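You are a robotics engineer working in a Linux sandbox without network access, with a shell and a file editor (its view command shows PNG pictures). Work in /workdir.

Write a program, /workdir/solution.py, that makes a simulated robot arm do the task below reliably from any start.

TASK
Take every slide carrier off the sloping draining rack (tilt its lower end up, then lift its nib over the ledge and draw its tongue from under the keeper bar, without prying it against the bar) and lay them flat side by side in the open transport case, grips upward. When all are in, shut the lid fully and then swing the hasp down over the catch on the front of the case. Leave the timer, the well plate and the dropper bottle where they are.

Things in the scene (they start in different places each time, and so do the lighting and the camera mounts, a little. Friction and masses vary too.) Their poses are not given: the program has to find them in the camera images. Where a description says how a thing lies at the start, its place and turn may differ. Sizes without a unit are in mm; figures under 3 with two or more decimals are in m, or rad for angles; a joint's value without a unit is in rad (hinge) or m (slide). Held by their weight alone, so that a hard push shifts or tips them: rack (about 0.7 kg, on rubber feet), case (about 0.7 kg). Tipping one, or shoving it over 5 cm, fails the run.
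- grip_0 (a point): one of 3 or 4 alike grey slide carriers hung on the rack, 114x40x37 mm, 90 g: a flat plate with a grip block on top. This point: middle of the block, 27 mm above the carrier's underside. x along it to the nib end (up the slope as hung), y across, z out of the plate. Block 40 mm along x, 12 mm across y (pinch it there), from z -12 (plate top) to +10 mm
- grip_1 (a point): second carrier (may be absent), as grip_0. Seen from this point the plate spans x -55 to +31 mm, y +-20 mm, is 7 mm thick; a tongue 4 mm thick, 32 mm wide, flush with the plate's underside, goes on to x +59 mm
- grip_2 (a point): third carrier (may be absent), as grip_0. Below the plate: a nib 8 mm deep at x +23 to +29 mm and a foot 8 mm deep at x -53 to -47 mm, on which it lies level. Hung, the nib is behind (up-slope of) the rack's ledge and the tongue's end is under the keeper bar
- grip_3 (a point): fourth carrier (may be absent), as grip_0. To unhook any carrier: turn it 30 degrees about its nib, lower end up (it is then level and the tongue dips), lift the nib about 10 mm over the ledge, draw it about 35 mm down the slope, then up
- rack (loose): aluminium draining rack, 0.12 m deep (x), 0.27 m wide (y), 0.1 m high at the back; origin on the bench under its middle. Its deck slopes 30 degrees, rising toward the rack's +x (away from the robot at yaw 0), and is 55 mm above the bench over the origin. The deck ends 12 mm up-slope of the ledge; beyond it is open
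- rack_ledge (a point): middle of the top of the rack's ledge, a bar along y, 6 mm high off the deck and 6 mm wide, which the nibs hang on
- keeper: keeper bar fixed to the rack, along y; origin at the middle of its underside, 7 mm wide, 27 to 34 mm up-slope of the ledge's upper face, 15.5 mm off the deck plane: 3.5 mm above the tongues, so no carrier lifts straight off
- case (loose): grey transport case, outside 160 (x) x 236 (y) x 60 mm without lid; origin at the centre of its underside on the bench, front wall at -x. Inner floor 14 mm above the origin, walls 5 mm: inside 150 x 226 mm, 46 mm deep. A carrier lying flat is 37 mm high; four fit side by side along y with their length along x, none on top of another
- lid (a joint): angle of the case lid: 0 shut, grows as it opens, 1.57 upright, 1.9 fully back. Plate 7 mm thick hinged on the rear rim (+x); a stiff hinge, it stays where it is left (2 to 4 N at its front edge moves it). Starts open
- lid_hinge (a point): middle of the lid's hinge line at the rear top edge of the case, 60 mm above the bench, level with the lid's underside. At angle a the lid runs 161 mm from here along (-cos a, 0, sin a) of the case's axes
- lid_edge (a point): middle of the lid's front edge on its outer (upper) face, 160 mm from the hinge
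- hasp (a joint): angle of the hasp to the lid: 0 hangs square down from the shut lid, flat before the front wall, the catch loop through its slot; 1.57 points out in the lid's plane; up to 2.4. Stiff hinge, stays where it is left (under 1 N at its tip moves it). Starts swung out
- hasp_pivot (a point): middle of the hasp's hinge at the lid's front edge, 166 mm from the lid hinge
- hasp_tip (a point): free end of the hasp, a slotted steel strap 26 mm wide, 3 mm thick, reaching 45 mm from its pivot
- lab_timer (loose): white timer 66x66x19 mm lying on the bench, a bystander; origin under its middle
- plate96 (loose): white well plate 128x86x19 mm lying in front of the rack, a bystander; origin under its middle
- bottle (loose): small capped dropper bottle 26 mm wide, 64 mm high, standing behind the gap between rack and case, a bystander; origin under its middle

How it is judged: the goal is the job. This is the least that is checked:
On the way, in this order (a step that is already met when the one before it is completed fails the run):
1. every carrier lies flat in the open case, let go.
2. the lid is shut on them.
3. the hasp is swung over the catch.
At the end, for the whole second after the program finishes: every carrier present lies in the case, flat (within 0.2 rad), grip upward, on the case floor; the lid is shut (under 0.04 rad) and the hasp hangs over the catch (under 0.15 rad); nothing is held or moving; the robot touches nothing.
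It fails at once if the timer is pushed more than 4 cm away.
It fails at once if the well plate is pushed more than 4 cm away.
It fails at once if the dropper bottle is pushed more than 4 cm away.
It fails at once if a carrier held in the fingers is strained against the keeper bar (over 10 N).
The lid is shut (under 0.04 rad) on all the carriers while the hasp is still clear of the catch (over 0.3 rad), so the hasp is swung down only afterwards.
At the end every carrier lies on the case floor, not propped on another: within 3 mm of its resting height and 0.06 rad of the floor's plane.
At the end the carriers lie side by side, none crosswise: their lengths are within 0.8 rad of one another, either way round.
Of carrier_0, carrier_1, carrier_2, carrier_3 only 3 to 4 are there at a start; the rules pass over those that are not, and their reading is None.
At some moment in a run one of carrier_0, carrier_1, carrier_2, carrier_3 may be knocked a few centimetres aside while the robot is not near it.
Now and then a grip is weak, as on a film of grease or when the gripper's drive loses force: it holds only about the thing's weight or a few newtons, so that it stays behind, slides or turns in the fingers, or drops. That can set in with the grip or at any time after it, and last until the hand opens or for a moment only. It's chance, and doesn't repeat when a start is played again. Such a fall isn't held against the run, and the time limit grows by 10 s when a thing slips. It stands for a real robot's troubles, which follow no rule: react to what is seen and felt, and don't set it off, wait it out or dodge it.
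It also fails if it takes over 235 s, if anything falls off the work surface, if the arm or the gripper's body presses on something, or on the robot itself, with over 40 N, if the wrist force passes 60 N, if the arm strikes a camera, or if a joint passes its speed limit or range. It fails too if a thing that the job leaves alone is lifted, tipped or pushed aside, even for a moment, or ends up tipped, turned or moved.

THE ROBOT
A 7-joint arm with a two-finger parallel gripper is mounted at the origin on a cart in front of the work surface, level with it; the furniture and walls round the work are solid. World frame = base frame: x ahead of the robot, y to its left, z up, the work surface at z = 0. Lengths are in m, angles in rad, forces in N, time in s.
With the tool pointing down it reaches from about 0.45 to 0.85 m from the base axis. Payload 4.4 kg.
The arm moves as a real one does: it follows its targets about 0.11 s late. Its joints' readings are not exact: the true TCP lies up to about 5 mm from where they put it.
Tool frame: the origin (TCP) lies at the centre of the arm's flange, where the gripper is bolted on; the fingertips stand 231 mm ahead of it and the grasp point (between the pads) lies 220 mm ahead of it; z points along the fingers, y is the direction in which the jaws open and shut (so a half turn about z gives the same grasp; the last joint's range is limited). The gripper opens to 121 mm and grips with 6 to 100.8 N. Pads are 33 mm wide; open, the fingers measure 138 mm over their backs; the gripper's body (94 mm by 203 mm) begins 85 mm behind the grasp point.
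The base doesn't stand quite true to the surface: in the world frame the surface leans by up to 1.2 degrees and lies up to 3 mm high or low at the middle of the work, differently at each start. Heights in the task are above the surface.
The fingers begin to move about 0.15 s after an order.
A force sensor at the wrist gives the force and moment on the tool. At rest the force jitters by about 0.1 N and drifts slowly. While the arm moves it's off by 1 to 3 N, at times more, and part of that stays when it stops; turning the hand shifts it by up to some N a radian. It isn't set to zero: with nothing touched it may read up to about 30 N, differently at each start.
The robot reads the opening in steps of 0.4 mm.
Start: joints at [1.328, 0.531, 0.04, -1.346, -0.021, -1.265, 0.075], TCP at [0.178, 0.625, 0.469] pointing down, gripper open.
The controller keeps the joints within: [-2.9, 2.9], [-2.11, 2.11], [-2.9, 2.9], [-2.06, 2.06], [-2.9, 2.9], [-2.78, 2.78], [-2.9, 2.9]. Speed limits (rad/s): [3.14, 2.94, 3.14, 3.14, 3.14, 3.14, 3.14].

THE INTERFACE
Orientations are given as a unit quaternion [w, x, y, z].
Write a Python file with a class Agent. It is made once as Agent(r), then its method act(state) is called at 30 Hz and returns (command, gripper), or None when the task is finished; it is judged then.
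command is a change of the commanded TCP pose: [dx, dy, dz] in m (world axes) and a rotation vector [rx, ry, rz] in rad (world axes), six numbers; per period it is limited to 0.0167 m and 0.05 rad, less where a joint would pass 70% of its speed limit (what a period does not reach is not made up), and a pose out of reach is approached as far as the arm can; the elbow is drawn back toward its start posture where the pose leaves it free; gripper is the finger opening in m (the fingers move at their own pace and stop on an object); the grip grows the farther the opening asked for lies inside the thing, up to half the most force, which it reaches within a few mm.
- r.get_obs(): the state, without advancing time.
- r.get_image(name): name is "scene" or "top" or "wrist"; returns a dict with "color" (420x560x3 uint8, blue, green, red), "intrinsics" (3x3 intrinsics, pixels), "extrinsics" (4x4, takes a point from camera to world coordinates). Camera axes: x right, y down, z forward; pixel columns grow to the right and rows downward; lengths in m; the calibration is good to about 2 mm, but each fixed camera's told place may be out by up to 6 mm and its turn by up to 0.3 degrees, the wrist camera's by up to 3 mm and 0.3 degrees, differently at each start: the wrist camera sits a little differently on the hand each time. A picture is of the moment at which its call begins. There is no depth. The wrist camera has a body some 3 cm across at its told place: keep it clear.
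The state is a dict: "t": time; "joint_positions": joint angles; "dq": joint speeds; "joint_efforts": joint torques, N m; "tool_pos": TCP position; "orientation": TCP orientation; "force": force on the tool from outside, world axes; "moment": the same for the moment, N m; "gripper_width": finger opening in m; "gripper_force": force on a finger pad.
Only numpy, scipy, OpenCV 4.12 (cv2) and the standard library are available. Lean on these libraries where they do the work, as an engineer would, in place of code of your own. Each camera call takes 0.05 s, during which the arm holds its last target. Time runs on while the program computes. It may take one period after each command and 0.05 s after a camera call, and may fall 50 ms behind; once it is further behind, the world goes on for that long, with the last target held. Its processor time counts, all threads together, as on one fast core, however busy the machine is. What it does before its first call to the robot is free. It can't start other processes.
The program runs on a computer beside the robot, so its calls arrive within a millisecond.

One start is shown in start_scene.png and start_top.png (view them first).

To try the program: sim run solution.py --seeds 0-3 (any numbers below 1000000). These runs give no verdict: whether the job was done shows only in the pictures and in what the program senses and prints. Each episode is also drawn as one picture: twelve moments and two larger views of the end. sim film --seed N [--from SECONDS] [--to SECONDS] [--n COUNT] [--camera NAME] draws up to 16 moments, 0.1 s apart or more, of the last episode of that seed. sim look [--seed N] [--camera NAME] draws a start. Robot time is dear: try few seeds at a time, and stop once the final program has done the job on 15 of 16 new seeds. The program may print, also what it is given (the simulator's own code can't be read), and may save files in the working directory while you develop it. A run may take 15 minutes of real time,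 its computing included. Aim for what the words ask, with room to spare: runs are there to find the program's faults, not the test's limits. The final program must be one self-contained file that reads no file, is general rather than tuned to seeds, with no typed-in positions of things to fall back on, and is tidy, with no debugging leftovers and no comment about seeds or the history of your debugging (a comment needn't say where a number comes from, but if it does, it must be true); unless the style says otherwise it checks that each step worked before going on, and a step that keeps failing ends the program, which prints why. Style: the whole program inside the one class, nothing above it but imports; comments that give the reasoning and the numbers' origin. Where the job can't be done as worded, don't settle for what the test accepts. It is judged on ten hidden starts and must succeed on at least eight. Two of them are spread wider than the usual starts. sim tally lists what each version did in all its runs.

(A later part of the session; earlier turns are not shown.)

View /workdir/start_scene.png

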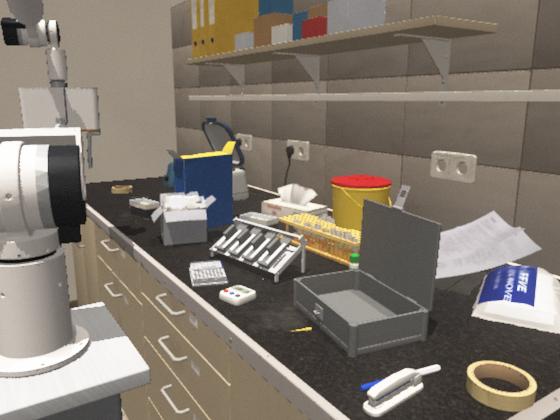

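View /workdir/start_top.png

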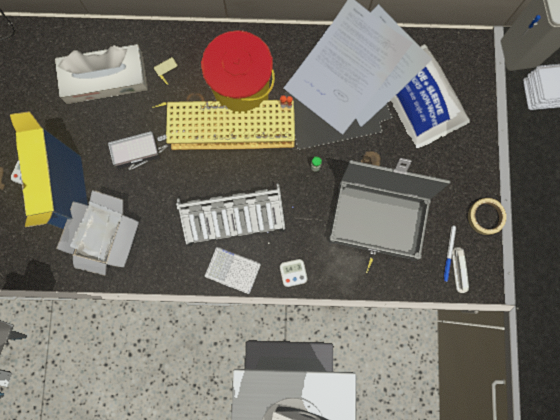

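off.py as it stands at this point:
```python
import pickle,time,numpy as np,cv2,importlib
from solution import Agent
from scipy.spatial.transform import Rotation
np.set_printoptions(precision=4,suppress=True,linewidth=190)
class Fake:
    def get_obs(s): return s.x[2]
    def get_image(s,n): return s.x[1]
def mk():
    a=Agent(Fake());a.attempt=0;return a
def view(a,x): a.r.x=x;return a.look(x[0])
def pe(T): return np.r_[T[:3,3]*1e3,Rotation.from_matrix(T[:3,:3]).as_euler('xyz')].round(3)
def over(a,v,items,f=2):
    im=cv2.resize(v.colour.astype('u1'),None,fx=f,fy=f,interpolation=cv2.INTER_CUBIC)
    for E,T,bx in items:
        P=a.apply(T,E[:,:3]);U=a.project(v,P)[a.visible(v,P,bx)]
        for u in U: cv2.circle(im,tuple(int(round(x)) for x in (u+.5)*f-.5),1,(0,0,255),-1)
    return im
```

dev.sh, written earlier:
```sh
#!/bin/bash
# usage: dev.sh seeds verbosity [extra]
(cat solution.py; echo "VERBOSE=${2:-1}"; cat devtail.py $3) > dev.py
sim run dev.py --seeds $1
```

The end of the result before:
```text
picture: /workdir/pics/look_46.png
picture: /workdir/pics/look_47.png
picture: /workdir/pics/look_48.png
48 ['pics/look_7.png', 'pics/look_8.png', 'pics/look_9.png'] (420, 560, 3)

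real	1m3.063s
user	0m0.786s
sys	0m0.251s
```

```bash
cd /workdir && cat > t18.py <<'E'
from off import *
import glob
a=mk();E=[];
for f in glob.glob('d/r_*.pkl'):
    x=pickle.load(open(f,'rb'))[1][1];E.append(x[1]['extrinsics'])
E=np.array(E);print(E[:,:3,3].std(0),Rotation.from_matrix(E[:,:3,:3]).as_euler('xyz').std(0))
M=np.eye(4);M[:3,3]=E[:,:3,3].mean(0);M[:3,:3]=Rotation.from_matrix(E[:,:3,:3]).mean().as_matrix()
for i in range(40):
    im=dict(x[1],color=cv2.imread('pics/look_%d.png'%(i+9)),extrinsics=M)
    v=view(a,('top',im,x[2]));a.lid=None
    try:
        a.rack=a.spot(v,a.rack_edges,a.rack_outline,.008,.8,a.rack_boxes);a.case=a.spot(v,a.case_edges,a.case_outline,.012,.4,a.case_boxes)
        a.measure_lid(v,np.arange(1,1.95,.005),.003);a.measure_hasp(v,.0025)
        gap=a.apply(np.linalg.inv(a.case)@a.rack,[(-.07,-.135,0),(.04,-.135,0)])[:,1].min()-.118
        print(200+i,pe(a.rack)[[0,1,5]].round(2),pe(a.case)[[0,1,5]].round(2),'lid %.2f hasp %.2f gap %.0f'%(a.lid,a.hasp,gap*1e3),'sup %.2f %.2f'%(a.support([v],a.rack_edges,a.rack,(),a.rack_boxes),a.support([v],a.case_edges,a.case,(),a.case_boxes)))
    except Exception as e: print(200+i,'FAIL',e)
E
python3 t18.py
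```

```text
[0.0633 0.2456 0.3985] [2.2771 0.0116 0.5023]
200 [433.07 277.75  -0.  ] [461.42 -47.21   0.12] lid 1.61 hasp 1.33 gap 69 sup 0.59 0.54
201 FAIL the top camera does not show both the rack and the case
202 FAIL the top camera does not show both the rack and the case
203 FAIL the top camera does not show both the rack and the case
204 FAIL the top camera does not show both the rack and the case
205 FAIL the top camera does not show both the rack and the case
206 FAIL the top camera does not show both the rack and the case
207 FAIL the top camera does not show both the rack and the case
208 FAIL the top camera does not show both the rack and the case
209 FAIL the top camera does not show both the rack and the case
210 FAIL the top camera does not show both the rack and the case
211 FAIL the top camera does not show both the rack and the case
212 FAIL the top camera does not show both the rack and the case
213 FAIL the top camera does not show both the rack and the case
214 FAIL the top camera does not show both the rack and the case
215 FAIL the top camera does not show both the rack and the case
216 FAIL the top camera does not show both the rack and the case
217 FAIL the top camera does not show both the rack and the case
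218 FAIL the top camera does not show both the rack and the case
219 FAIL the top camera does not show both the rack and the case
220 FAIL the top camera does not show both the rack and the case
221 FAIL the top camera does not show both the rack and the case
222 FAIL the top camera does not show both the rack and the case
223 FAIL the top camera does not show both the rack and the case
224 FAIL the top camera does not show both the rack and the case
225 FAIL the top camera does not show both the rack and the case
226 FAIL the top camera does not show both the rack and the case
227 FAIL the top camera does not show both the rack and the case
228 FAIL the top camera does not show both the rack and the case
229 FAIL the top camera does not show both the rack and the case
230 FAIL the top camera does not show both the rack and the case
231 FAIL the top camera does not show both the rack and the case
232 FAIL the top camera does not show both the rack and the case
233 FAIL the top camera does not show both the rack and the case
234 FAIL the top camera does not show both the rack and the case
235 FAIL the top camera does not show both the rack and the case
236 FAIL the top camera does not show both the rack and the case
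237 FAIL the top camera does not show both the rack and the case
238 FAIL the top camera does not show both the rack and the case
239 FAIL the top camera does not show both the rack and the case
```

```bash
cd /workdir && sed -i "s/x=pickle.load(open(f,'rb'))\[1\]\[1\];/x=[y for y in pickle.load(open(f,'rb'))[1] if y[0]=='top'][0];/" t18.py && python3 t18.py; ls d/r_*
```

```text
[0.0161 0.0133 0.0115] [0.0134 0.0138 0.0175]
200 [570.66 178.59  -0.2 ] [ 529.41 -192.59   -0.08] lid 1.68 hasp 1.31 gap 116 sup 0.87 0.77
201 [547.04 213.28  -0.02] [ 489.38 -230.84   -0.02] lid 1.74 hasp 1.37 gap 192 sup 0.82 0.54
202 [562.36 196.73  -0.03] [ 439.85 -200.56    0.11] lid 1.61 hasp 0.57 gap 124 sup 0.81 0.72
203 [558.36 132.93  -0.1 ] [ 448.76 -156.88   -0.04] lid 1.54 hasp 1.77 gap 38 sup 0.79 0.86
204 [566.21 205.22  -0.06] [ 496.9  -205.4    -0.09] lid 1.60 hasp 1.79 gap 160 sup 0.75 0.92
205 [604.11  83.91  -0.19] [ 567.92 -283.45   -0.14] lid 1.60 hasp 1.99 gap 114 sup 0.80 0.78
206 [531.71 206.18   0.07] [ 516.85 -187.98    0.13] lid 1.59 hasp 1.55 gap 134 sup 0.88 0.68
207 [541.63 134.81  -0.03] [ 481.81 -178.13   -0.07] lid 1.52 hasp 1.27 gap 61 sup 0.78 0.97
208 [616.69 134.08  -0.06] [ 510.64 -228.99    0.14] lid 1.65 hasp 1.23 gap 87 sup 0.77 0.81
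209 FAIL the top camera does not show both the rack and the case
210 [609.72 226.24  -0.01] [ 522.19 -156.06   -0.01] lid 1.74 hasp 1.53 gap 130 sup 0.78 0.77
211 [594.49 157.29   0.01] [ 548.56 -205.21    0.02] lid 1.68 hasp 1.39 gap 109 sup 0.90 0.70
212 [558.62 121.61  -0.04] [ 496.15 -231.61    0.03] lid 1.67 hasp 1.37 gap 95 sup 0.86 0.82
213 [516.08 152.87   0.02] [ 532.76 -174.18   -0.16] lid 1.64 hasp 1.57 gap 57 sup 0.89 0.77
214 [524.62 154.89   0.17] [ 437.44 -204.09   -0.16] lid 1.49 hasp 1.95 gap 100 sup 0.74 0.86
215 [589.47 185.77   0.16] [ 554.71 -227.23    0.  ] lid 1.60 hasp 1.55 gap 151 sup 0.78 0.73
216 [580.45 204.78   0.04] [ 500.25 -251.17   -0.04] lid 1.49 hasp 1.17 gap 201 sup 0.88 0.81
217 [613.04 233.04   0.17] [ 578.71 -113.88    0.07] lid 1.52 hasp 1.25 gap 84 sup 0.87 0.76
218 [640.5  152.83  -0.06] [ 486.59 -236.85   -0.13] lid 1.60 hasp 1.69 gap 149 sup 0.86 0.95
219 [592.81 145.26   0.05] [ 507.51 -202.14   -0.12] lid 1.66 hasp 1.49 gap 92 sup 0.89 0.79
220 [573.6  147.45   0.09] [ 452.22 -239.13    0.18] lid 1.58 hasp 1.77 gap 102 sup 0.89 0.71
221 [566.69 152.27  -0.07] [ 450.21 -155.43   -0.09] lid 1.54 hasp 0.67 gap 62 sup 0.80 0.86
222 [544.46 218.2    0.06] [ 552.26 -187.2     0.01] lid 1.64 hasp 1.49 gap 149 sup 0.82 0.75
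223 [599.92 183.2   -0.1 ] [ 511.76 -190.29    0.06] lid 1.60 hasp 1.95 gap 110 sup 0.90 0.78
224 [570.07 172.16  -0.06] [ 459.54 -169.61    0.15] lid 1.58 hasp 1.81 gap 63 sup 0.85 0.60
225 [590.63 158.72  -0.06] [ 496.1  -154.41    0.07] lid 1.64 hasp 1.77 gap 48 sup 0.79 0.82
226 [558.09 195.7    0.13] [ 474.04 -264.87   -0.18] lid 1.60 hasp 1.39 gap 200 sup 0.84 0.90
227 [579.73 136.26  -0.11] [ 501.99 -189.86    0.18] lid 1.55 hasp 1.15 gap 48 sup 0.81 0.69
228 [554.76  84.16  -0.29] [ 535.84 -233.06    0.14] lid 1.58 hasp 1.89 gap 54 sup 0.90 0.77
229 [625.79 233.83   0.05] [ 463.4  -187.75   -0.04] lid 1.48 hasp 1.65 gap 170 sup 0.83 0.90
230 [572.12 150.33   0.12] [ 528.05 -218.5     0.14] lid 1.52 hasp 2.01 gap 105 sup 0.80 0.90
231 [534.74 214.92  -0.06] [ 471.98 -199.03   -0.12] lid 1.71 hasp 1.99 gap 161 sup 0.78 0.80
232 [537.12 212.5   -0.04] [ 464.26 -236.33   -0.07] lid 1.50 hasp 1.67 gap 198 sup 0.88 0.79
233 [495.41 176.09   0.02] [ 541.57 -261.54   -0.04] lid 1.68 hasp 1.55 gap 178 sup 0.70 0.79
234 [620.31 115.95  -0.09] [ 512.09 -161.35   -0.11] lid 1.48 hasp 1.29 gap 33 sup 0.69 0.79
235 [527.67 206.81  -0.16] [ 509.82 -133.08   -0.13] lid 1.56 hasp 1.79 gap 85 sup 0.79 0.98
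236 [528.84 158.05   0.05] [ 484.57 -174.12    0.05] lid 1.49 hasp 1.55 gap 77 sup 0.86 0.81
237 [571.06 179.51   0.04] [ 508.84 -236.69   -0.11] lid 1.76 hasp 1.43 gap 159 sup 0.69 0.67
238 [548.3  243.47  -0.04] [ 483.48 -216.89   -0.07] lid 1.67 hasp 1.61 gap 209 sup 0.59 0.84
239 [527.29 187.49  -0.02] [ 502.55 -183.04   -0.19] lid 1.60 hasp 2.01 gap 106 sup 0.87 0.74
d/r_327326.pkl
d/r_332495.pkl
d/r_336341.pkl
d/r_340505.pkl
d/r_341150.pkl
d/r_342938.pkl
d/r_349593.pkl
d/r_356064.pkl
d/r_361054.pkl
d/r_374733.pkl
d/r_379639.pkl
```

```bash
cd /workdir && cat > far.py <<'E'

Dev=Agent
class Agent(Dev):
    def tip_lid(s):
        if s.case[0,3]>0.485:
            H=s.lid_frame(s.lid)@s.pose(-0.142-.06-.365,0,0);s.REACH=(0.43,np.linalg.norm(H[:3,3]-s.SHOULDER)-.07);print('FORCED REACH',s.REACH)
        o=s.pinch
        def p(t): s.say('pinch at',pe(np.linalg.inv(s.case)@s.hand()));return (yield from o(t))
        s.pinch=p
        yield from super().tip_lid()
        s.REACH=Base.REACH
E
./dev.sh 202,203,209,234 1 far.py
```

```text
seed 202: ran (168.32 s, 4.84 s of it while the program computed)
  peaks (forces smoothed over 0.04 s; joint_speed as a share of its limit): {'wrist_N': 20.08, 'joint_speed': 0.47}
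  printed:
    0.1 lid 0.000 -> 1.620
    0.1 hasp 1.53 shows 0.38 case [ 451.021 -221.319    0.003   -0.       0.       0.124]
    3.3 found rack [-22.913 -28.495  -0.003] 0.92 1.36 | [-22.874  28.724  -0.   ] 1.00 1.35 | [-22.834  91.815  -0.001] 1.00 1.46 | [-22.942 -81.705  -0.001] 0.97 1.45
    3.3 rack [559.116 176.149  -2.942   0.002   0.016  -0.013] case [ 451.021 -221.319    0.003   -0.       0.       0.124] lid 1.62 hasp 1.53
    7.0 found case 
    11.5 found rack [-22.889 -28.493  -0.004] 0.92 1.38 | [-22.903  28.773   0.001] 0.99 1.32 | [-22.903 -81.68   -0.002] 0.93 1.41 | [-22.924  91.855   0.001] 0.99 1.45
    26.8 lay [-13.701 -81.062  46.388   0.     -0.025  -0.   ] trouble 0.00 held [ 6.743  0.056 -4.009  0.    -0.221 -0.001]
    34.8 found case [ -7.474 -79.768  -0.001] 0.90 1.34
    38.7 found rack [-22.976 -28.557  -0.003] 0.92 1.37 | [-23.016  28.694  -0.001] 0.99 1.32 | [-23.01   91.882   0.001] 1.00 1.44
    55.1 found case [-13.295 -20.857   0.193] 0.90 1.24
    57.9 lay [-13.813 -81.105  45.61   -0.     -0.025   0.   ] trouble 0.00 held [ 6.513  0.089 -3.553  0.001 -0.171 -0.003]
    65.8 found case [ -8.763 -80.825   0.002] 0.93 1.36 | [-13.563 -20.627   0.206] 0.91 1.35
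    72.7 lay [-12.89  -27.004  43.526   0.     -0.025   0.   ] trouble 0.00 held [ 4.872 -0.014 -2.561 -0.     0.007 -0.004]
    79.8 found case [ -8.677 -80.771   0.002] 0.96 1.40 | [ -8.534 -26.4     0.002] 0.93 1.42
    83.8 found rack [-22.736  28.573  -0.   ] 1.00 1.40 | [-22.821  91.771   0.001] 1.00 1.48
    98.3 lay [-13.456  26.849  45.631   0.     -0.025  -0.   ] trouble 0.00 held [ 6.176  0.114 -3.618  0.001 -0.174 -0.007]
    105.5 found case [ -8.609 -80.852   0.004] 0.91 1.35 | [ -8.385 -26.366   0.   ] 0.91 1.37 | [-9.659 27.46   0.006] 1.00 1.43
    109.5 found rack [-22.968  91.833   0.001] 1.00 1.44
    122.7 lay [-13.591  80.888  45.212  -0.     -0.025   0.   ] trouble 0.00 held [ 6.157  0.076 -3.331  0.001 -0.15  -0.007]
    130.2 found case [ -8.756 -80.905   0.001] 0.91 1.32 | [ -8.481 -26.366   0.002] 0.96 1.43 | [-9.728 27.369  0.004] 1.00 1.41 | [-9.057 82.091  0.008] 1.00 1.40
    134.2 found rack 
    138.0 lid 1.620 -> 1.618
    140.7   follow tip_lid lim 5  peak [-0.1 -0.5  0.6] left 0.1 grip 60.1 0.0
    140.7 pinch at [ 90.168 -51.93  201.575  -0.048   0.075  -1.574]
    143.6   follow tip_lid lim 25  peak [1.6 0.8 7.8] left 0.6 grip 6.8 50.4
    145.2 lid 1.150 -> 1.152
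    156.0 hasp 0.73 shows 0.47 case [ 440.983 -218.966   -1.42     0.009    0.013    0.12 ]
    166.8 hasp 0.55 shows 0.16 case [ 441.452 -218.276   -1.284    0.009    0.013    0.119]
    Done: 4 carriers packed, lid shut, hasp over the catch.
    d/r_363519.pkl t=166.8
seed 203: ran (116.22 s, 4.4 s of it while the program computed)
  peaks (forces smoothed over 0.04 s; joint_speed as a share of its limit): {'wrist_N': 21.92, 'joint_speed': 0.38}
  printed:
    0.1 lid 0.000 -> 1.520
    0.1 hasp 2.01 shows 0.93 case [ 450.781 -156.203    0.007   -0.      -0.      -0.018]
    3.4 found rack [-22.604  34.571  -0.002] 0.99 1.47 | [-22.872 -81.854  -0.004] 0.99 1.34 | [-22.822 -25.697  -0.002] 0.99 1.36
    3.4 rack [551.984 124.979   0.256  -0.007   0.006  -0.081] case [ 450.781 -156.203    0.007   -0.      -0.      -0.018] lid 1.52 hasp 2.01
    5.7 found case 
    8.4 found rack [-22.945 -82.1    -0.003] 1.00 1.38 | [-22.788  34.254  -0.002] 0.98 1.40 | [-22.85  -26.095  -0.003] 1.00 1.37
    22.1 lay [-12.865 -81.339  47.545  -0.     -0.05    0.   ] trouble 0.00 held [ 6.451  0.317 -4.99   0.001 -0.273 -0.005]
    29.6 found case [ -4.818 -81.139   0.087] 1.00 1.32
    31.9 found rack [-22.851 -26.128  -0.005] 1.00 1.37 | [-22.734  34.223  -0.003] 0.97 1.40
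    45.1 lay [-12.416 -27.343  46.966  -0.     -0.075  -0.   ] trouble 0.00 held [ 5.635  0.317 -4.834  0.001 -0.224 -0.006]
    52.5 found case [ -4.944 -81.145   0.09 ] 1.00 1.30 | [ -8.397 -27.309  -0.008] 1.00 1.37
    54.8 found rack [-22.691  34.099  -0.003] 0.98 1.47
    67.7 lay [-12.431  26.867  46.156  -0.     -0.075   0.   ] trouble 0.00 held [ 5.261  0.125 -4.306  0.    -0.175 -0.002]
    75.2 found case [ -4.873 -81.194   0.085] 1.00 1.32 | [ -8.346 -27.321  -0.008] 1.00 1.35 | [-8.541 27.012 -0.003] 1.00 1.39
    78.0 found rack 
    81.1 found loose 
    85.5 lid 1.520 -> 1.526
    88.3   follow tip_lid lim 5  peak [-0.4  0.4 -0.4] left 0.5 grip 60.1 0.0
    88.3 pinch at [ 77.027 -52.229 202.468   0.044  -0.001  -1.571]
    89.9   follow tip_lid lim 25  peak [1.  1.3 7.8] left 1.2 grip 6.8 50.4
    91.5 lid 1.400 -> 1.406
    103.2 hasp 1.87 shows 0.76 case [ 451.394 -164.269    5.071   -0.004    0.004   -0.12 ]
    114.8 hasp 0.59 shows 0.17 case [ 452.133 -162.943    5.383   -0.004    0.004   -0.12 ]
    Done: 3 carriers packed, lid shut, hasp over the catch.
    d/r_317367.pkl t=114.8
seed 209: ran (3.33 s, 0.7 s of it while the program computed)
  peaks (forces smoothed over 0.04 s; joint_speed as a share of its limit): {'wrist_N': 1.04, 'joint_speed': 0.08}
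  printed:
    0 s, finding the rack and the case: the top camera does not show both the rack and the case
    1 s, finding the rack and the case: the top camera does not show both the rack and the case
    2 s, finding the rack and the case: the top camera does not show both the rack and the case
    Stopped: finding the rack and the case failed 3 times, last because the top camera does not show both the rack and the case
    d/r_349277.pkl t=1.3
seed 234: ran (41.23 s, 1.14 s of it while the program computed)
  peaks (forces smoothed over 0.04 s; joint_speed as a share of its limit): {'wrist_N': 20.89, 'joint_speed': 0.23}
  printed:
    0.1 lid 0.000 -> 1.452
    0.1 hasp 1.45 shows 0.24 case [ 517.686 -164.162    0.003    0.      -0.      -0.122]
    3.6 found rack [-22.843 -33.218   0.   ] 0.98 1.45 | [-22.873  28.856   0.   ] 1.00 1.39 | [-22.887 -85.339  -0.001] 0.99 1.44 | [-22.883  86.804  -0.002] 1.00 1.46
    3.6 rack [624.65  110.197   2.919   0.008  -0.     -0.101] case [ 517.686 -164.162    0.003    0.      -0.      -0.122] lid 1.45 hasp 1.45
    6.3 found case 
    8.5 found rack [-22.806 -32.971   0.001] 0.98 1.45 | [-22.793  29.148   0.001] 1.00 1.44 | [-22.893 -85.174   0.   ] 0.99 1.44 | [-22.888  87.043  -0.001] 0.99 1.42
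    22.1 lay [-13.277 -80.939  49.091   0.     -0.05   -0.   ] trouble 0.00 held [ 8.117 -0.032 -5.238 -0.002 -0.42   0.006]
    23.2   follow lay lim 4.5 STOP peak [-0.2  2.6 24.9] left 39.4 grip 11.7 50.4
    25 s, packing the carriers: the case is not where it was expected
    28 s, packing the carriers: the case is not where it was expected
    30 s, packing the carriers: the case is not where it was expected
    32 s, packing the carriers: the case is not where it was expected
    33 s, packing the carriers: the case is not where it was expected
    35 s, packing the carriers: the case is not where it was expected
    37 s, packing the carriers: the case is not where it was expected
    39 s, packing the carriers: the case is not where it was expected
    Stopped: packing the carriers failed 8 times, last because the case is not where it was expected
    d/r_325838.pkl t=39.8
seed 202 drawn, picture: /workdir/pics/film_40_202.png
seed 203 drawn, picture: /workdir/pics/film_40_203.png
seed 209 drawn, picture: /workdir/pics/film_40_209.png
seed 234 drawn, picture: /workdir/pics/film_40_234.png
4 run
```

View /workdir/pics/film_40_234.png

```bash
cd /workdir && cat > t19.py <<'E'
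from off import *
import sys
a=mk()
for f in ('r_325838','r_317367','r_363519'):
    log,ims=pickle.load(open(f'd/{f}.pkl','rb'));print(f)
    for x in ims:
        if x[4]['case'] is not None and x[3] in('look_at_rack','tip_lid','look_at_hasp'): print('  %.1f'%x[2]['t'],x[3],pe(x[4]['case']),'rack',pe(x[4]['rack'])[[0,1,5]])
log,ims=pickle.load(open('d/r_325838.pkl','rb'));case=ims[4][4]['case']
for st,T,o in log[::5]:
    if 8.5<st['t']<24: a.state=st;print('%.1f'%st['t'],pe(np.linalg.inv(case)@a.hand()).round(2),st['force'].round(1))
log,ims=pickle.load(open('d/r_349277.pkl','rb'))
cv2.imwrite('m.png',cv2.resize(ims[1][1]['color'],None,fx=2.5,fy=2.5,interpolation=cv2.INTER_CUBIC))
E
python3 t19.py
```

View /workdir/m.png

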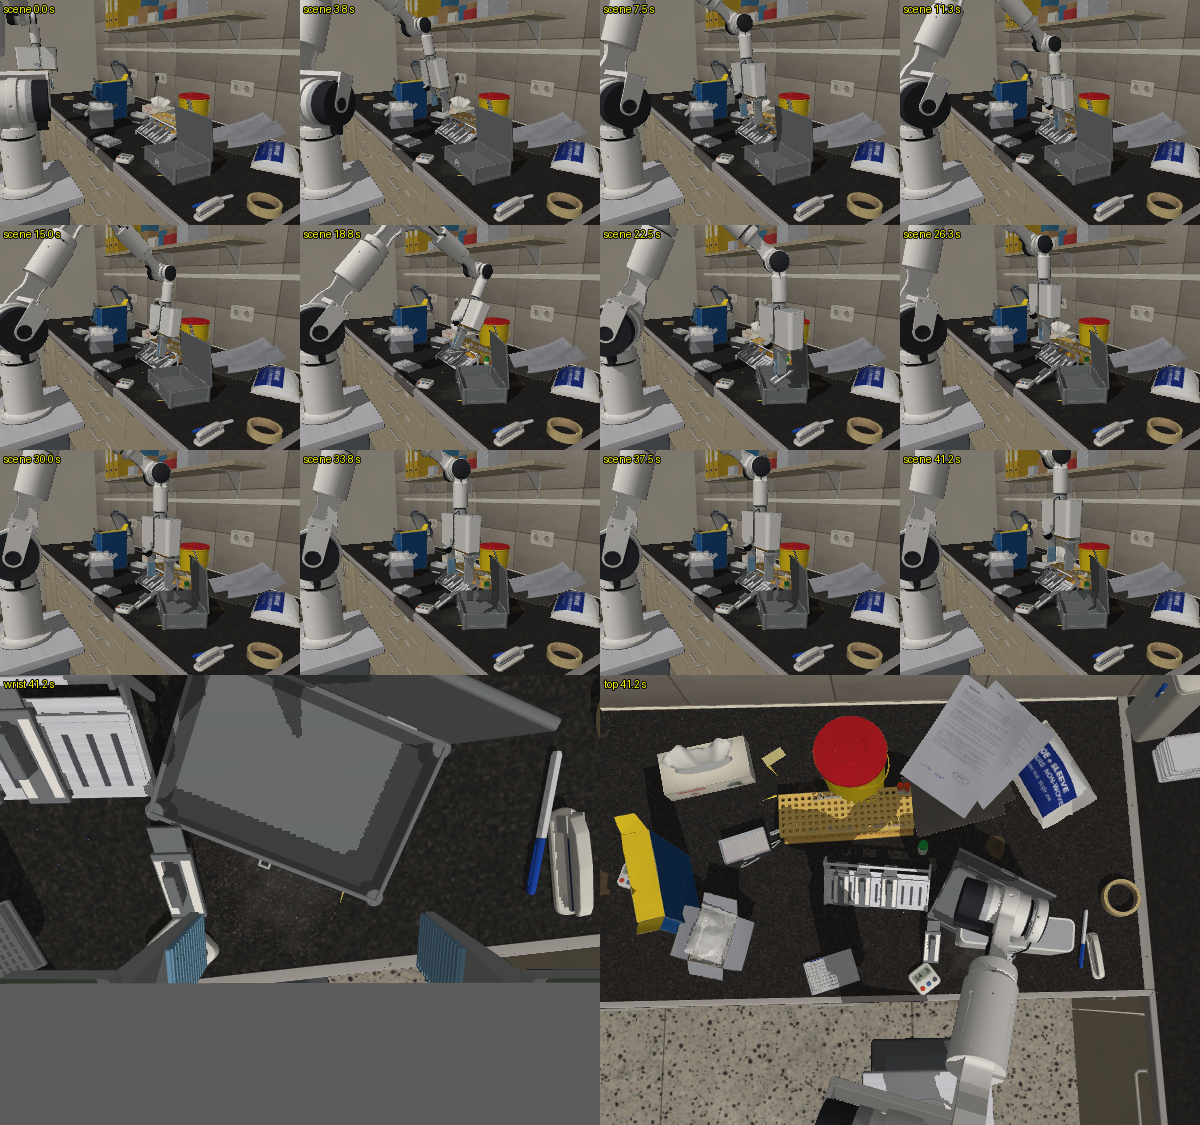

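```text
r_325838
  3.6 look_at_rack [ 517.686 -164.162    0.003    0.      -0.      -0.122] rack [629.106 108.047  -0.106]
  8.5 look_at_rack [ 514.69  -159.665   -0.728    0.016   -0.005   -0.116] rack [624.65  110.197  -0.101]
r_317367
  3.4 look_at_rack [ 450.781 -156.203    0.007   -0.      -0.      -0.018] rack [554.024 136.215  -0.079]
  8.4 look_at_rack [ 448.087 -163.599    4.003   -0.003    0.005   -0.023] rack [551.984 124.979  -0.081]
  31.9 look_at_rack [ 452.174 -164.371    4.056   -0.004    0.005   -0.117] rack [551.909 124.912  -0.083]
  54.8 look_at_rack [ 452.287 -164.322    3.984   -0.004    0.004   -0.117] rack [552.137 124.562  -0.082]
  78.0 look_at_rack [ 452.431 -164.129    4.015   -0.004    0.004   -0.117] rack [551.736 124.683  -0.082]
  85.5 tip_lid [ 452.431 -164.129    4.015   -0.004    0.004   -0.117] rack [551.982 124.861  -0.082]
  91.5 tip_lid [ 452.431 -164.129    4.015   -0.004    0.004   -0.117] rack [551.982 124.861  -0.082]
  103.2 look_at_hasp [ 452.431 -164.129    4.015   -0.004    0.004   -0.117] rack [551.982 124.861  -0.082]
  114.8 look_at_hasp [ 451.394 -164.269    5.071   -0.004    0.004   -0.12 ] rack [551.982 124.861  -0.082]
r_363519
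  3.3 look_at_rack [ 451.021 -221.319    0.003   -0.       0.       0.124] rack [567.806 178.357  -0.014]
  11.5 look_at_rack [ 443.259 -217.493   -2.735    0.008    0.011    0.122] rack [559.116 176.149  -0.013]
  38.7 look_at_rack [ 442.889 -217.893   -2.762    0.008    0.016    0.122] rack [558.819 176.259  -0.014]
  83.8 look_at_rack [ 442.845 -217.936   -2.749    0.006    0.012    0.122] rack [559.272 175.883  -0.014]
  109.5 look_at_rack [ 443.358 -217.337   -2.626    0.008    0.01     0.122] rack [558.912 175.765  -0.014]
  134.2 look_at_rack [ 443.3   -217.428   -2.746    0.009    0.013    0.121] rack [558.81  176.484  -0.014]
  138.0 tip_lid [ 443.3   -217.428   -2.746    0.009    0.013    0.121] rack [558.868 176.311  -0.013]
  145.2 tip_lid [ 443.3   -217.428   -2.746    0.009    0.013    0.121] rack [558.868 176.311  -0.013]
  156.0 look_at_hasp [ 443.3   -217.428   -2.746    0.009    0.013    0.121] rack [558.868 176.311  -0.013]
  166.8 look_at_hasp [ 440.983 -218.966   -1.42     0.009    0.013    0.12 ] rack [558.868 176.311  -0.013]
8.8 [-27.43 280.48 195.27  -0.01  -0.2    0.02] [1.4 1.7 1.8]
9.0 [-26.39 279.12 194.43  -0.01  -0.2    0.02] [1.2 2.9 2.7]
9.2 [-19.15 265.09 183.54  -0.01  -0.18   0.02] [1.  2.8 2.6]
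9.3 [ -5.3  235.77 161.7   -0.01  -0.14   0.02] [1.  1.6 2.5]
9.5 [  8.48 206.95 140.41  -0.01  -0.11   0.02] [1.8 0.7 0.6]
9.7 [ 13.77 193.98 130.75  -0.01  -0.1    0.01] [1.5 0.9 1.1]
9.8 [ 14.06 195.54 130.94  -0.    -0.1    0.02] [1.3 1.6 2. ]
10.0 [ 14.46 196.47 131.66  -0.    -0.1    0.02] [1.5 1.8 1.9]
10.2 [ 13.94 195.83 131.26  -0.    -0.1    0.02] [1.4 1.3 2. ]
10.3 [ 13.59 195.28 131.01  -0.    -0.1    0.02] [1.4 1.6 2. ]
10.6 [ 13.84 194.98 130.92  -0.    -0.1    0.02] [1.2 1.2 2.3]
10.8 [ 17.29 195.24 128.17  -0.    -0.1    0.02] [1.2 1.3 2.7]
10.9 [ 26.6  195.7  119.68  -0.    -0.1    0.02] [1.3 2.  2.5]
11.1 [ 34.24 195.8  112.33  -0.    -0.1    0.02] [1.4 1.6 1.3]
11.3 [ 35.9  195.82 111.14  -0.    -0.1    0.02] [1.3 1.8 2.3]
11.4 [ 36.74 196.32 112.08  -0.    -0.1    0.02] [1.3 1.8 2. ]
11.6 [ 36.48 196.34 112.11  -0.    -0.1    0.02] [1.4 1.7 1.9]
11.8 [ 36.23 196.23 111.94  -0.    -0.1    0.02] [1.  1.6 1.8]
11.9 [ 36.16 196.17 111.86  -0.    -0.1    0.02] [1.3 2.  1.9]
12.1 [ 36.63 196.25 110.71  -0.    -0.1    0.02] [1.9 1.6 2.5]
12.3 [ 36.82 196.2  105.99  -0.    -0.1    0.02] [1.6 2.  2.1]
12.4 [ 37.09 196.12 101.02  -0.    -0.1    0.02] [1.3 1.8 2.1]
12.6 [ 37.54 196.1   96.51  -0.    -0.1    0.02] [1.3 1.9 2.1]
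12.8 [ 37.97 196.11  92.02  -0.    -0.1    0.02] [1.6 1.6 2.5]
12.9 [ 38.4  196.11  87.54  -0.    -0.1    0.02] [1.4 1.6 1.6]
13.1 [ 38.54 196.07  84.05  -0.    -0.1    0.02] [2.1 2.  1.7]
13.3 [ 38.65 196.04  83.63  -0.    -0.1    0.02] [1.5 1.8 1.9]
13.4 [ 38.59 196.05  83.51  -0.    -0.1    0.02] [1.6 2.1 1.8]
13.6 [ 38.69 196.08  83.79  -0.    -0.1    0.02] [1.5 1.6 2.1]
13.8 [ 38.71 196.09  83.89  -0.    -0.1    0.02] [1.9 1.7 1.7]
13.9 [ 38.71 196.09  83.9   -0.    -0.1    0.02] [1.8 1.9 1.3]
14.1 [ 38.7  196.11  83.92  -0.    -0.1    0.02] [1.8 1.4 1.2]
14.3 [ 38.72 196.12  83.93  -0.    -0.1    0.02] [1.5 2.  1.3]
14.5 [ 38.36 196.2   86.07  -0.    -0.08   0.02] [0.9 2.1 1.1]
14.7 [ 39.29 196.32  88.92  -0.    -0.02   0.02] [-0.4  1.3  1.2]
14.8 [ 40.55 196.16  91.75  -0.     0.03   0.02] [0.6 1.8 0.6]
15.0 [ 41.84 196.12  94.62  -0.     0.09   0.02] [0.5 1.9 1. ]
15.2 [ 43.26 196.16  97.41  -0.     0.15   0.02] [0.8 1.3 1.1]
15.3 [ 44.83 196.2  100.08  -0.     0.21   0.02] [0.8 1.7 1.3]
15.5 [ 46.55 196.3  102.63  -0.     0.27   0.02] [0.5 2.  1. ]
15.7 [ 48.39 196.36 105.07  -0.     0.33   0.02] [0.9 1.5 1.5]
15.8 [ 50.43 196.55 107.27  -0.     0.39   0.02] [1.2 2.1 1.4]
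16.0 [ 51.76 196.56 106.96  -0.     0.42   0.02] [2.  2.5 0.3]
16.2 [ 51.46 196.45 108.07  -0.     0.43   0.02] [1.8 1.9 0.6]
16.4 [ 52.02 196.55 108.79  -0.     0.42   0.02] [1.6 1.9 0.8]
16.5 [ 51.94 196.54 109.12  -0.     0.43   0.02] [1.7 2.1 0.5]
16.7 [ 51.06 196.27 112.24  -0.     0.43   0.02] [1.3 1.8 0.6]
16.9 [ 48.3  196.22 113.86  -0.     0.43   0.02] [2.6 1.9 1.2]
17.0 [ 44.14 196.   113.66  -0.     0.43   0.02] [1.6 1.6 0.8]
17.2 [ 40.13 195.7  113.52  -0.     0.43   0.02] [1.8 2.1 1. ]
17.4 [ 36.1  195.55 112.91  -0.     0.43   0.02] [1.9 1.9 0.6]
17.5 [ 32.02 195.42 112.17  -0.     0.43   0.02] [1.9 1.1 0.7]
17.7 [ 27.9  195.69 111.5   -0.     0.43   0.02] [1.7 1.4 0.6]
17.9 [ 23.78 195.93 110.83  -0.     0.43   0.02] [1.6 1.7 0.9]
18.0 [ 19.68 196.1  110.14  -0.     0.43   0.02] [1.7 1.7 0.6]
18.2 [ 16.15 196.15 109.68  -0.     0.43   0.02] [1.4 1.8 1.2]
18.4 [ 15.61 196.07 109.61  -0.     0.43   0.02] [1.7 1.4 1.1]
18.5 [ 15.09 196.69 111.27  -0.     0.43   0.02] [ 1.6  1.3 -0.1]
18.7 [ 15.24 196.48 124.49  -0.     0.43   0.02] [1.7 1.2 0.6]
18.9 [ 15.97 196.46 140.58  -0.     0.42   0.02] [1.6 1.5 1.3]
19.0 [ 16.25 196.49 149.51  -0.     0.42   0.02] [1.6 1.6 1.7]
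19.2 [ 16.06 196.48 149.85  -0.     0.42   0.02] [1.5 1.6 1.1]
19.4 [ 14.88 196.38 148.23  -0.     0.42   0.02] [2.4 1.7 0.7]
19.5 [  9.26 195.68 148.1   -0.     0.36   0.01] [2.1 1.9 1. ]
19.7 [  1.84 195.77 149.55  -0.     0.29   0.01] [1.8 1.  1.1]
19.9 [ -5.65 195.88 149.78  -0.     0.22   0.01] [1.5 1.4 1. ]
20.0 [-13.15 195.94 149.78  -0.     0.15   0.01] [1.6 1.6 0.7]
20.2 [-20.77 196.4  149.74  -0.     0.08   0.  ] [1.7 1.5 0.4]
20.4 [-28.23 196.37 149.76  -0.     0.     0.  ] [1.6 1.5 0.9]
20.5 [-34.8  189.7  150.12   0.    -0.05   0.01] [-0.4  4.5  1.7]
20.7 [-33.79 157.27 147.4   -0.    -0.05   0.  ] [1.7 1.9 1.5]
20.9 [-33.65 123.22 144.48  -0.    -0.05   0.  ] [1.8 1.8 0.6]
21.0 [-33.68  89.94 141.73  -0.    -0.05   0.  ] [2.3 1.9 0.9]
21.2 [-34.75  56.77 138.51  -0.    -0.05   0.  ] [1.  1.  0.9]
21.4 [-34.65  23.68 135.84  -0.    -0.05   0.  ] [0.4 1.8 1.4]
21.5 [-34.1   -9.59 133.17  -0.    -0.05   0.  ] [1.  1.1 0.6]
21.7 [-34.22 -43.44 130.59  -0.    -0.05   0.  ] [1.7 1.8 1.1]
21.9 [-34.75 -72.39 128.15  -0.    -0.05  -0.  ] [1.1 0.8 1.2]
22.0 [-34.53 -80.58 127.15  -0.    -0.05  -0.  ] [1.5 1.1 0.8]
22.3 [-33.92 -79.87 127.24   0.    -0.05   0.  ] [1.7 1.6 0.9]
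22.4 [-33.73 -79.81 127.32  -0.    -0.05   0.  ] [1.5 1.7 1. ]
22.6 [-33.61 -79.7  127.34   0.    -0.05   0.  ] [1.7 1.9 1. ]
22.8 [-33.16 -79.7  126.32  -0.    -0.05   0.  ] [1.2 1.7 1.5]
22.9 [-33.18 -79.51 120.46  -0.    -0.05   0.  ] [1.3 1.7 0.9]
23.1 [-33.62 -79.77 114.25  -0.    -0.05   0.  ] [1.1 1.7 1. ]
23.3 [-33.2  -79.98 112.68   0.    -0.05   0.  ] [1.1 2.4 8.7]
23.4 [-34.49 -79.32 115.14   0.    -0.05  -0.  ] [0.8 1.8 0.4]
23.6 [-33.66 -79.6  124.38   0.    -0.05   0.  ] [1.7 2.2 1.8]
23.8 [-33.51 -80.2  127.52   0.    -0.05  -0.  ] [1.1 1.9 0.9]
23.9 [-33.49 -79.05 127.61  -0.    -0.05  -0.  ] [1.4 0.8 1. ]
```

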